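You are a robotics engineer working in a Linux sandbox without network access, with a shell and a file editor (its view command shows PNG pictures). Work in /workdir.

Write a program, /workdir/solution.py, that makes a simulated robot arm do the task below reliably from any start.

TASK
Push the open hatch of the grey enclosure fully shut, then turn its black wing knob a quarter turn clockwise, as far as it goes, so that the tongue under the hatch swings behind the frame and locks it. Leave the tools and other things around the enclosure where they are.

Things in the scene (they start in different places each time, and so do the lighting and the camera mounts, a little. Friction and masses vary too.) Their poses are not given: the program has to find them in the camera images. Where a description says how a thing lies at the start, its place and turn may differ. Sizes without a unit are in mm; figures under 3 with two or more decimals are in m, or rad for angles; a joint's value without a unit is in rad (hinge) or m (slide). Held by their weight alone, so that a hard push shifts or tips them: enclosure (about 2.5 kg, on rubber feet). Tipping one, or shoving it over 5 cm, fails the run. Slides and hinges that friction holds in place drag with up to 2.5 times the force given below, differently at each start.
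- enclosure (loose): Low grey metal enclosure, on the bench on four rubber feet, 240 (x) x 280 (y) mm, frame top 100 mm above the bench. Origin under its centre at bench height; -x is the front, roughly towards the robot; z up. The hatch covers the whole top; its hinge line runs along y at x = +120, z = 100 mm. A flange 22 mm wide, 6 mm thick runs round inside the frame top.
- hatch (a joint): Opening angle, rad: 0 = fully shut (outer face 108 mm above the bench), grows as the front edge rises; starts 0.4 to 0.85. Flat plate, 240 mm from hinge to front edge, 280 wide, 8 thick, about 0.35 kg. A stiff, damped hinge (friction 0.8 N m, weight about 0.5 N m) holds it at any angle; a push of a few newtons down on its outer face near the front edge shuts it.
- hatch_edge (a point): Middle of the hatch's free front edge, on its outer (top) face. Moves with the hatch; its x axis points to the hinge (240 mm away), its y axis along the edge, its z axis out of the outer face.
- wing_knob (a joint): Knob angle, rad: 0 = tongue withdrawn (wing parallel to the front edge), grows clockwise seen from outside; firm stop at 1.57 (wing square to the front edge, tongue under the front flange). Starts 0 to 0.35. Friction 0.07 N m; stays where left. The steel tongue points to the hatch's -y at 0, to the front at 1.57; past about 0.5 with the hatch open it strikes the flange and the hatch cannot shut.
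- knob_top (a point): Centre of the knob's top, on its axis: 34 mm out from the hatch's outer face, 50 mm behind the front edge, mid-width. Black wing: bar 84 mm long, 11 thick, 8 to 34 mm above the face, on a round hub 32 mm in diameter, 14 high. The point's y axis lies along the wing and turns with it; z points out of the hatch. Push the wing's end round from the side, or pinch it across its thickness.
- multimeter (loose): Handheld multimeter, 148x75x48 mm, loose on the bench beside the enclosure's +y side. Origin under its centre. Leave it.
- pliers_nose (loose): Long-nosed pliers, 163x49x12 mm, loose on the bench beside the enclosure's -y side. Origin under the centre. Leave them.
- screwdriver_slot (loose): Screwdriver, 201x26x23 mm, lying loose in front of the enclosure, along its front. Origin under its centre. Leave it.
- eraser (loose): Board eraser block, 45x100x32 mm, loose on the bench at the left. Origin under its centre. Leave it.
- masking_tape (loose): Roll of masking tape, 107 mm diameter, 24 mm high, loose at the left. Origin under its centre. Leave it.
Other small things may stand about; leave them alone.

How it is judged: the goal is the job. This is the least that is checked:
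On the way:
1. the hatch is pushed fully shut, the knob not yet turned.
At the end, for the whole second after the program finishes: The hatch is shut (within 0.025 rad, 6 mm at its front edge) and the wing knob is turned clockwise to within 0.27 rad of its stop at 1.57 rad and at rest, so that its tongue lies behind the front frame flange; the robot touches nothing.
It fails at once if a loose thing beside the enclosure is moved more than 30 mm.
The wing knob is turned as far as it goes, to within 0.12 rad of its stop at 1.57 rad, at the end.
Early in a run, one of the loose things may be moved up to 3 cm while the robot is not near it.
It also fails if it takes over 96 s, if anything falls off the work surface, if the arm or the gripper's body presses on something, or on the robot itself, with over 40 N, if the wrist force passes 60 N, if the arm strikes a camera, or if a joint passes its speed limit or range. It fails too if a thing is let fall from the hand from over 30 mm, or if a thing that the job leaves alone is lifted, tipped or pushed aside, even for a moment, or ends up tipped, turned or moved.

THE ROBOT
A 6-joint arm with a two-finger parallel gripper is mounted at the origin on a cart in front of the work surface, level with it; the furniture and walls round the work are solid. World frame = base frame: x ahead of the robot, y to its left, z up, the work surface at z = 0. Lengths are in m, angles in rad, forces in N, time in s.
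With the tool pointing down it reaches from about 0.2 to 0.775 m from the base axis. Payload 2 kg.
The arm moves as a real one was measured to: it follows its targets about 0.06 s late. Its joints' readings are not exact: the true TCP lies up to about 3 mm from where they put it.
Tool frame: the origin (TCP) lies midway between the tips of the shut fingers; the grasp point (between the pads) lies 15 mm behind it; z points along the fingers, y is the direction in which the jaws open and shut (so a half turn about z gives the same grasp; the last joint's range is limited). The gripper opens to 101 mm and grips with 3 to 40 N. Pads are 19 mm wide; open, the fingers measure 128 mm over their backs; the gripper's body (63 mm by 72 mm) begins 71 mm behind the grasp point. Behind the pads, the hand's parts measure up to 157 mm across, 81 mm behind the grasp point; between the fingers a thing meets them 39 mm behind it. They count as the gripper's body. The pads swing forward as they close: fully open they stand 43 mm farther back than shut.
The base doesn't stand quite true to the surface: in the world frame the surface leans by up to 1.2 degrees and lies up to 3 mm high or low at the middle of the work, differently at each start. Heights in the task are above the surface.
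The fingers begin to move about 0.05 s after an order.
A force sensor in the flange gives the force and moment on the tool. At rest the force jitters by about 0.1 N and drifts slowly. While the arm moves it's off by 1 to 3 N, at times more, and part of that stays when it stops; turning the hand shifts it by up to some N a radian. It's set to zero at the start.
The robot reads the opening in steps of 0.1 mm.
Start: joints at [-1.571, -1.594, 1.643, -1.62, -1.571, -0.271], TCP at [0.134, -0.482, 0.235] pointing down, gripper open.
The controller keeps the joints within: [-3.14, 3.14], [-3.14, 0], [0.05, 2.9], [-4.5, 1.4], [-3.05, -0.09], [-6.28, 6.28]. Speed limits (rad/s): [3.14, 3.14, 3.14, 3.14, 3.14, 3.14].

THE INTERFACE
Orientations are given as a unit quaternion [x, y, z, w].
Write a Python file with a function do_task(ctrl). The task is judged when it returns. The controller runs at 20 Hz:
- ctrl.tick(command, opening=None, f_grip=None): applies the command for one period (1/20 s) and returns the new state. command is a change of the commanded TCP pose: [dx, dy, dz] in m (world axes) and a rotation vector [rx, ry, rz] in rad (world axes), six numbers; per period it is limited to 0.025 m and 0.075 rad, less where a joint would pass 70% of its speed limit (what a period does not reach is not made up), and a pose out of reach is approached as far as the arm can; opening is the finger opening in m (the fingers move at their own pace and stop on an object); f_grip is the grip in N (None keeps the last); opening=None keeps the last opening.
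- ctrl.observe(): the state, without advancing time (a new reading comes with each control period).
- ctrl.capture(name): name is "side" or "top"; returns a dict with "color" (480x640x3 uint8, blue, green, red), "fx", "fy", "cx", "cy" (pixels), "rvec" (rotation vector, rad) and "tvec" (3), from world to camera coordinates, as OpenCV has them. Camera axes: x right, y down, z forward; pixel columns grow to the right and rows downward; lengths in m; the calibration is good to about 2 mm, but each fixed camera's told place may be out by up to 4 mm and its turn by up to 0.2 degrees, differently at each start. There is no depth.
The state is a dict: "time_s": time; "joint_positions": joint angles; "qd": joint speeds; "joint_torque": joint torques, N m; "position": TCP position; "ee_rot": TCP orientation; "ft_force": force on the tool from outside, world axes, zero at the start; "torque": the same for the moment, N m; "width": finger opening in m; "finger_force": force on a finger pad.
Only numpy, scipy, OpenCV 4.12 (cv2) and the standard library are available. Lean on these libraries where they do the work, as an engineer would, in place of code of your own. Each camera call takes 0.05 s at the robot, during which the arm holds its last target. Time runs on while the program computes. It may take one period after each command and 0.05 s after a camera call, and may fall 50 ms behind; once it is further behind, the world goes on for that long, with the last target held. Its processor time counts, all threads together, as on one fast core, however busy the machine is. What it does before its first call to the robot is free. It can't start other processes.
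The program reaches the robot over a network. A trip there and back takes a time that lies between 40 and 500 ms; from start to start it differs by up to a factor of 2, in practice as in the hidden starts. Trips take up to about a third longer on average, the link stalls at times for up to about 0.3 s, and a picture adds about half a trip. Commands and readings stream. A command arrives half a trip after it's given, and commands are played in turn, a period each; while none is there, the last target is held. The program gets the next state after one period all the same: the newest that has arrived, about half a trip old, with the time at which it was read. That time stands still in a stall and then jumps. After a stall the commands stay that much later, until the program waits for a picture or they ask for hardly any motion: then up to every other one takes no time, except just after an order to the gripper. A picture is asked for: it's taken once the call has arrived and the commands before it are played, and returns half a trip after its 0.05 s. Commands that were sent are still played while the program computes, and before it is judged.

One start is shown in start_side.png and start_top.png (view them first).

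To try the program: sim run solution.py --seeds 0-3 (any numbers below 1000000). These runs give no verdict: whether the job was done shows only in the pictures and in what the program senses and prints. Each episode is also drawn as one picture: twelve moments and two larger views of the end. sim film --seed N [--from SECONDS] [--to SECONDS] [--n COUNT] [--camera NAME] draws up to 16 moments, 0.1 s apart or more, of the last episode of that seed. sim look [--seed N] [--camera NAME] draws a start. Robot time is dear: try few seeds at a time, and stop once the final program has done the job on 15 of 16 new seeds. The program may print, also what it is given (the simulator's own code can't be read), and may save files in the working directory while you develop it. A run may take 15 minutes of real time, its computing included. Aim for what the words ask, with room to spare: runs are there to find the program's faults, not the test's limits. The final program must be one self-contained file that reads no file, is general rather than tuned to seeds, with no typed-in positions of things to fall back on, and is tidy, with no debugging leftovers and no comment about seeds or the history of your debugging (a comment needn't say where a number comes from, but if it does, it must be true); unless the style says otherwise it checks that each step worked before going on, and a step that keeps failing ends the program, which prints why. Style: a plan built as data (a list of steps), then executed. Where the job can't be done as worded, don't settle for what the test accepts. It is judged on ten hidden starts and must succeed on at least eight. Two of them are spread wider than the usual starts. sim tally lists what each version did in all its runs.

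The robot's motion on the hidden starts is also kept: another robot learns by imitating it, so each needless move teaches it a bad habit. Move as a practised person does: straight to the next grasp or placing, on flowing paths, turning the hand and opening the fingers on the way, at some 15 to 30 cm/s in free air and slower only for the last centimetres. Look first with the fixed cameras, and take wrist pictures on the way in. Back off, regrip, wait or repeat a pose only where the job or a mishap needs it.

View /workdir/start_side.png

View /workdir/start_top.png

```bash
cd /workdir; ls -la; sim --help; nproc; python3 -c "import cv2,scipy;print(cv2.__version__,scipy.__version__)"; python3 -c "import matplotlib"
```

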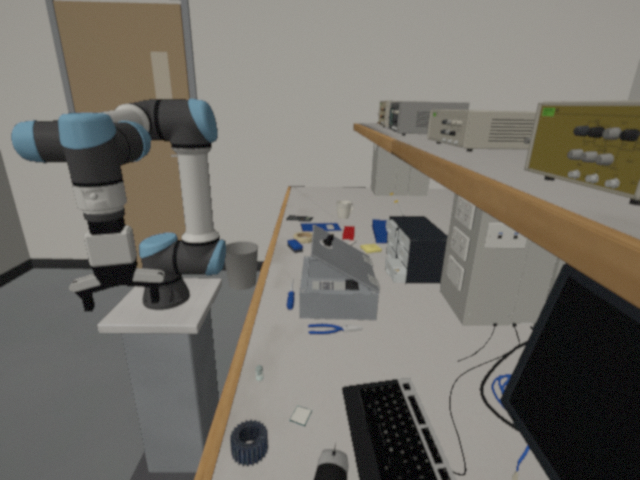

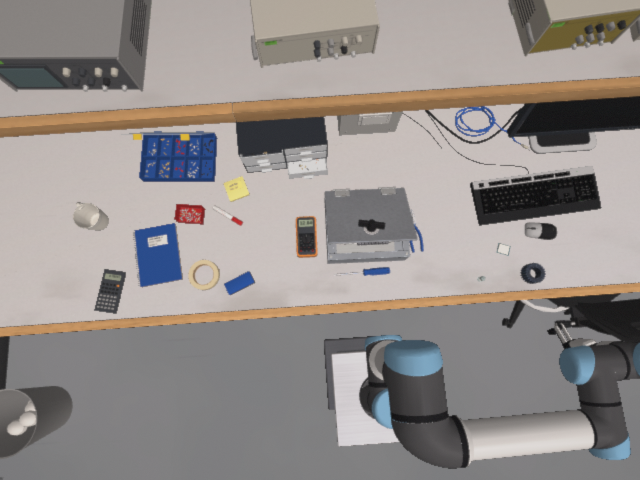

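```text
total 744
drwxr-xr-x  3 agent agent   4096 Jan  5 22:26 .
drwxr-xr-x 23 root  root    4096 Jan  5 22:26 ..
drwxr-xr-x  2 agent agent   4096 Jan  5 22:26 pics
-rw-r--r--  1 agent agent 413326 Jan  1  1970 start_side.png
-rw-r--r--  1 agent agent 335503 Jan  1  1970 start_top.png
usage: sim [-h] {run,look,film,tally} ...

positional arguments:
  {run,look,film,tally}

options:
  -h, --help            show this help message and exit
4
4.12.0 1.16.1
Traceback (most recent call last):
  File "<string>", line 1, in <module>
    import matplotlib
ModuleNotFoundError: No module named 'matplotlib'
```

```bash
cd /workdir; for c in run look film tally; do sim $c --help; done
mkdir -p data; cat > grab.py <<'E'
import pickle,time,os,numpy as np
def do_task(ctrl):
    s=ctrl.observe(); print(s)
    d={n:ctrl.capture(n) for n in("top","side")}
    print(ctrl.observe()['time_s'])
    for n in d: print(n,{k:v for k,v in d[n].items() if k!='color'})
    pickle.dump(d,open('data/%d.pkl'%int(abs(d['top']['tvec'][0])*1e6),'wb'))
E
time sim run grab.py --seeds 0-3; ls data pics
```

```text
usage: sim run [-h] [--seeds SEEDS] [--film] program

positional arguments:
  program

options:
  -h, --help     show this help message and exit
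  --seeds SEEDS
  --film
usage: sim look [-h] [--seed SEED] [--camera CAMERA]

options:
  -h, --help       show this help message and exit
  --seed SEED
  --camera CAMERA
usage: sim film [-h] [--seed SEED] [--from START] [--to STOP] [--n N]
                [--camera CAMERA]

options:
  -h, --help       show this help message and exit
  --seed SEED
  --from START
  --to STOP
  --n N
  --camera CAMERA
usage: sim tally [-h] [program]

positional arguments:
  program

options:
  -h, --help  show this help message and exit
seed 0: ran (2.46 s)
  peaks (forces smoothed over 0.04 s; joint_speed as a share of its limit): {'wrist_N': 0.02, 'joint_speed': 0.0}
  printed:
    {'time_s': 0.0, 'joint_positions': array([-1.571304, -1.5939  ,  1.6434  , -1.6203  , -1.5708  , -0.271308]), 'qd': array([ 2.69759864e-04, -2.66362702e-04, -1.50142334e-03, -1.53906129e-03,
           -1.83554351e-03,  1.15951914e-05]), 'joint_torque': array([-1.57575554e-01, -2.08826438e+01, -2.25464622e+01, -2.42625364e+00,
            1.32415192e-03,  2.58942654e-03]), 'position': array([ 0.13375421, -0.48177085,  0.23499387]), 'ee_rot': array([ 7.96085009e-01, -6.05184814e-01, -3.51914276e-07,  2.57339741e-06]), 'ft_force': array([0., 0., 0.]), 'torque': array([-4.62620944e-05, -6.50922448e-04,  3.93749758e-04]), 'finger_force': 0.0, 'width': 0.100793}
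    0.9833
    top {'fx': 411.71331677608333, 'fy': 411.71331677608333, 'cx': 318.40276255876466, 'cy': 236.43722108687254, 'rvec': array([ 2.12605117, -2.1191927 ,  0.18305079]), 'tvec': array([0.18667622, 0.54707091, 1.39627727])}
    side {'fx': 360.8634033429326, 'fy': 360.8634033429326, 'cx': 318.53243885179285, 'cy': 237.29048811748112, 'rvec': array([ 1.90972919, -0.05872267,  0.01096859]), 'tvec': array([-0.49352918,  0.24550804,  1.2157227 ])}
seed 1: ran (2.73 s)
  peaks (forces smoothed over 0.04 s; joint_speed as a share of its limit): {'wrist_N': 0.02, 'joint_speed': 0.0}
  printed:
    {'time_s': 0.0, 'joint_positions': array([-1.571304, -1.5939  ,  1.6434  , -1.6203  , -1.5708  , -0.271296]), 'qd': array([ 9.37393679e-05,  6.50505051e-04, -1.71597660e-03,  3.76173711e-05,
            2.11683041e-03,  1.04930641e-03]), 'joint_torque': array([ 3.87570789e-01, -2.14006184e+01, -2.25084518e+01, -2.40427677e+00,
            3.64681295e-02,  6.01604126e-03]), 'position': array([ 0.13375421, -0.48177085,  0.23499387]), 'ee_rot': array([ 7.96081378e-01, -6.05189590e-01, -3.51898836e-07,  2.57339952e-06]), 'ft_force': array([0., 0., 0.]), 'torque': array([0.00754456, 0.00502942, 0.00284287]), 'finger_force': 0.0, 'width': 0.100793}
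    1.2
    top {'fx': 411.71331677608333, 'fy': 411.71331677608333, 'cx': 318.40276255876466, 'cy': 236.43722108687254, 'rvec': array([ 2.13228506, -2.17234031,  0.15940362]), 'tvec': array([0.17809824, 0.51130837, 1.41475102])}
    side {'fx': 360.8634033429326, 'fy': 360.8634033429326, 'cx': 318.53243885179285, 'cy': 237.29048811748112, 'rvec': array([ 1.95495822, -0.0465927 , -0.00664473]), 'tvec': array([-0.49904341,  0.22877682,  1.23510147])}
seed 2: ran (2.33 s)
  peaks (forces smoothed over 0.04 s; joint_speed as a share of its limit): {'wrist_N': 0.02, 'joint_speed': 0.0}
  printed:
    {'time_s': 0.0, 'joint_positions': array([-1.571292, -1.5939  ,  1.6434  , -1.6203  , -1.5708  , -0.271296]), 'qd': array([-0.0005685 , -0.00069354,  0.00094641,  0.00036443,  0.00107021,
           -0.00119029]), 'joint_torque': array([-2.84553735e-01, -2.07812824e+01, -2.25532921e+01, -2.43104177e+00,
           -4.76093339e-03, -4.67171521e-03]), 'position': array([ 0.13375999, -0.48176925,  0.23499387]), 'ee_rot': array([ 7.96085009e-01, -6.05184814e-01, -3.51883395e-07,  2.57340163e-06]), 'ft_force': array([0., 0., 0.]), 'torque': array([-0.00011582,  0.00109606,  0.00082653]), 'finger_force': 0.0, 'width': 0.100793}
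    0.875
    top {'fx': 411.71331677608333, 'fy': 411.71331677608333, 'cx': 318.40276255876466, 'cy': 236.43722108687254, 'rvec': array([ 2.08661277, -2.15144319,  0.17021085]), 'tvec': array([0.19222831, 0.52304183, 1.4186479 ])}
    side {'fx': 360.8634033429326, 'fy': 360.8634033429326, 'cx': 318.53243885179285, 'cy': 237.29048811748112, 'rvec': array([ 1.90580045, -0.04639225,  0.01295426]), 'tvec': array([-0.50959045,  0.25563761,  1.22278887])}
seed 3: ran (2.52 s)
  peaks (forces smoothed over 0.04 s; joint_speed as a share of its limit): {'wrist_N': 0.03, 'joint_speed': 0.0}
  printed:
    {'time_s': 0.0, 'joint_positions': array([-1.571304, -1.5939  ,  1.6434  , -1.6203  , -1.5708  , -0.271296]), 'qd': array([-0.00113939,  0.00067895,  0.00020944,  0.0011848 , -0.00064876,
           -0.00073741]), 'joint_torque': array([-5.08169957e-01, -2.11298980e+01, -2.25305418e+01, -2.40963584e+00,
           -2.97617705e-02, -9.19515314e-04]), 'position': array([ 0.13375421, -0.48177085,  0.23499387]), 'ee_rot': array([ 7.96081378e-01, -6.05189590e-01, -3.51898836e-07,  2.57339952e-06]), 'ft_force': array([0., 0., 0.]), 'torque': array([-0.00593941,  0.00093028,  0.00452777]), 'finger_force': 0.0, 'width': 0.100793}
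    1.025
    top {'fx': 411.71331677608333, 'fy': 411.71331677608333, 'cx': 318.40276255876466, 'cy': 236.43722108687254, 'rvec': array([ 2.10619271, -2.13448514,  0.18377695]), 'tvec': array([0.18518801, 0.52218588, 1.40881578])}
    side {'fx': 360.8634033429326, 'fy': 360.8634033429326, 'cx': 318.53243885179285, 'cy': 237.29048811748112, 'rvec': array([ 1.93172463, -0.00757304,  0.07026449]), 'tvec': array([-0.51482134,  0.20056323,  1.2187041 ])}
4 run
data:
178098.pkl
185188.pkl
186676.pkl
192228.pkl

pics:

real	0m11.325s
user	0m0.026s
sys	0m0.004s
```

```bash
cd /workdir; cat > grab.py <<'E'
import pickle
def do_task(ctrl):
    d={n:ctrl.capture(n) for n in("top","side")}
    pickle.dump(d,open('data/last.pkl','wb'))
E
cd data; mv 186676.pkl s0.pkl; mv 178098.pkl s1.pkl; mv 192228.pkl s2.pkl; mv 185188.pkl s3.pkl; cd ..
for i in $(seq 4 15); do sim run grab.py --seeds $i >/dev/null; mv data/last.pkl data/s$i.pkl; done
cat > crops.py <<'E'
import pickle,cv2,numpy as np
for n in('top','side'):
    T=[]
    for i in range(16):
        c=pickle.load(open(f'data/s{i}.pkl','rb'))[n]
        R=cv2.Rodrigues(c['rvec'])[0]
        if i<3:print(n,-R.T@c['tvec'])
        p=R@[.55,0,.1]+c['tvec'];u=int(p[0]/p[2]*c['fx']+c['cx']);v=int(p[1]/p[2]*c['fy']+c['cy'])
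        T.append(cv2.resize(c['color'][v-75:v+75,u-90:u+90],None,fx=2.6,fy=2.6,interpolation=cv2.INTER_CUBIC))
    cv2.imwrite(f'pics/c_{n}.png',np.vstack([np.hstack(T[k:k+4]) for k in range(0,16,4)]))
E
python3 crops.py; ls . pics
```

View /workdir/pics/c_top.png

View /workdir/pics/c_side.png

```text
top [0.2861542  0.17517286 1.47348398]
top [0.3122288  0.18173842 1.47110843]
top [0.26715553 0.15283507 1.4927678 ]
side [ 0.45708495 -1.08668803  0.62610655]
side [ 0.48535446 -1.07371532  0.66213689]
side [ 0.47664668 -1.08968736  0.63689484]
.:
crops.py
data
grab.py
pics
start_side.png
start_top.png

pics:
c_side.png
c_top.png
```

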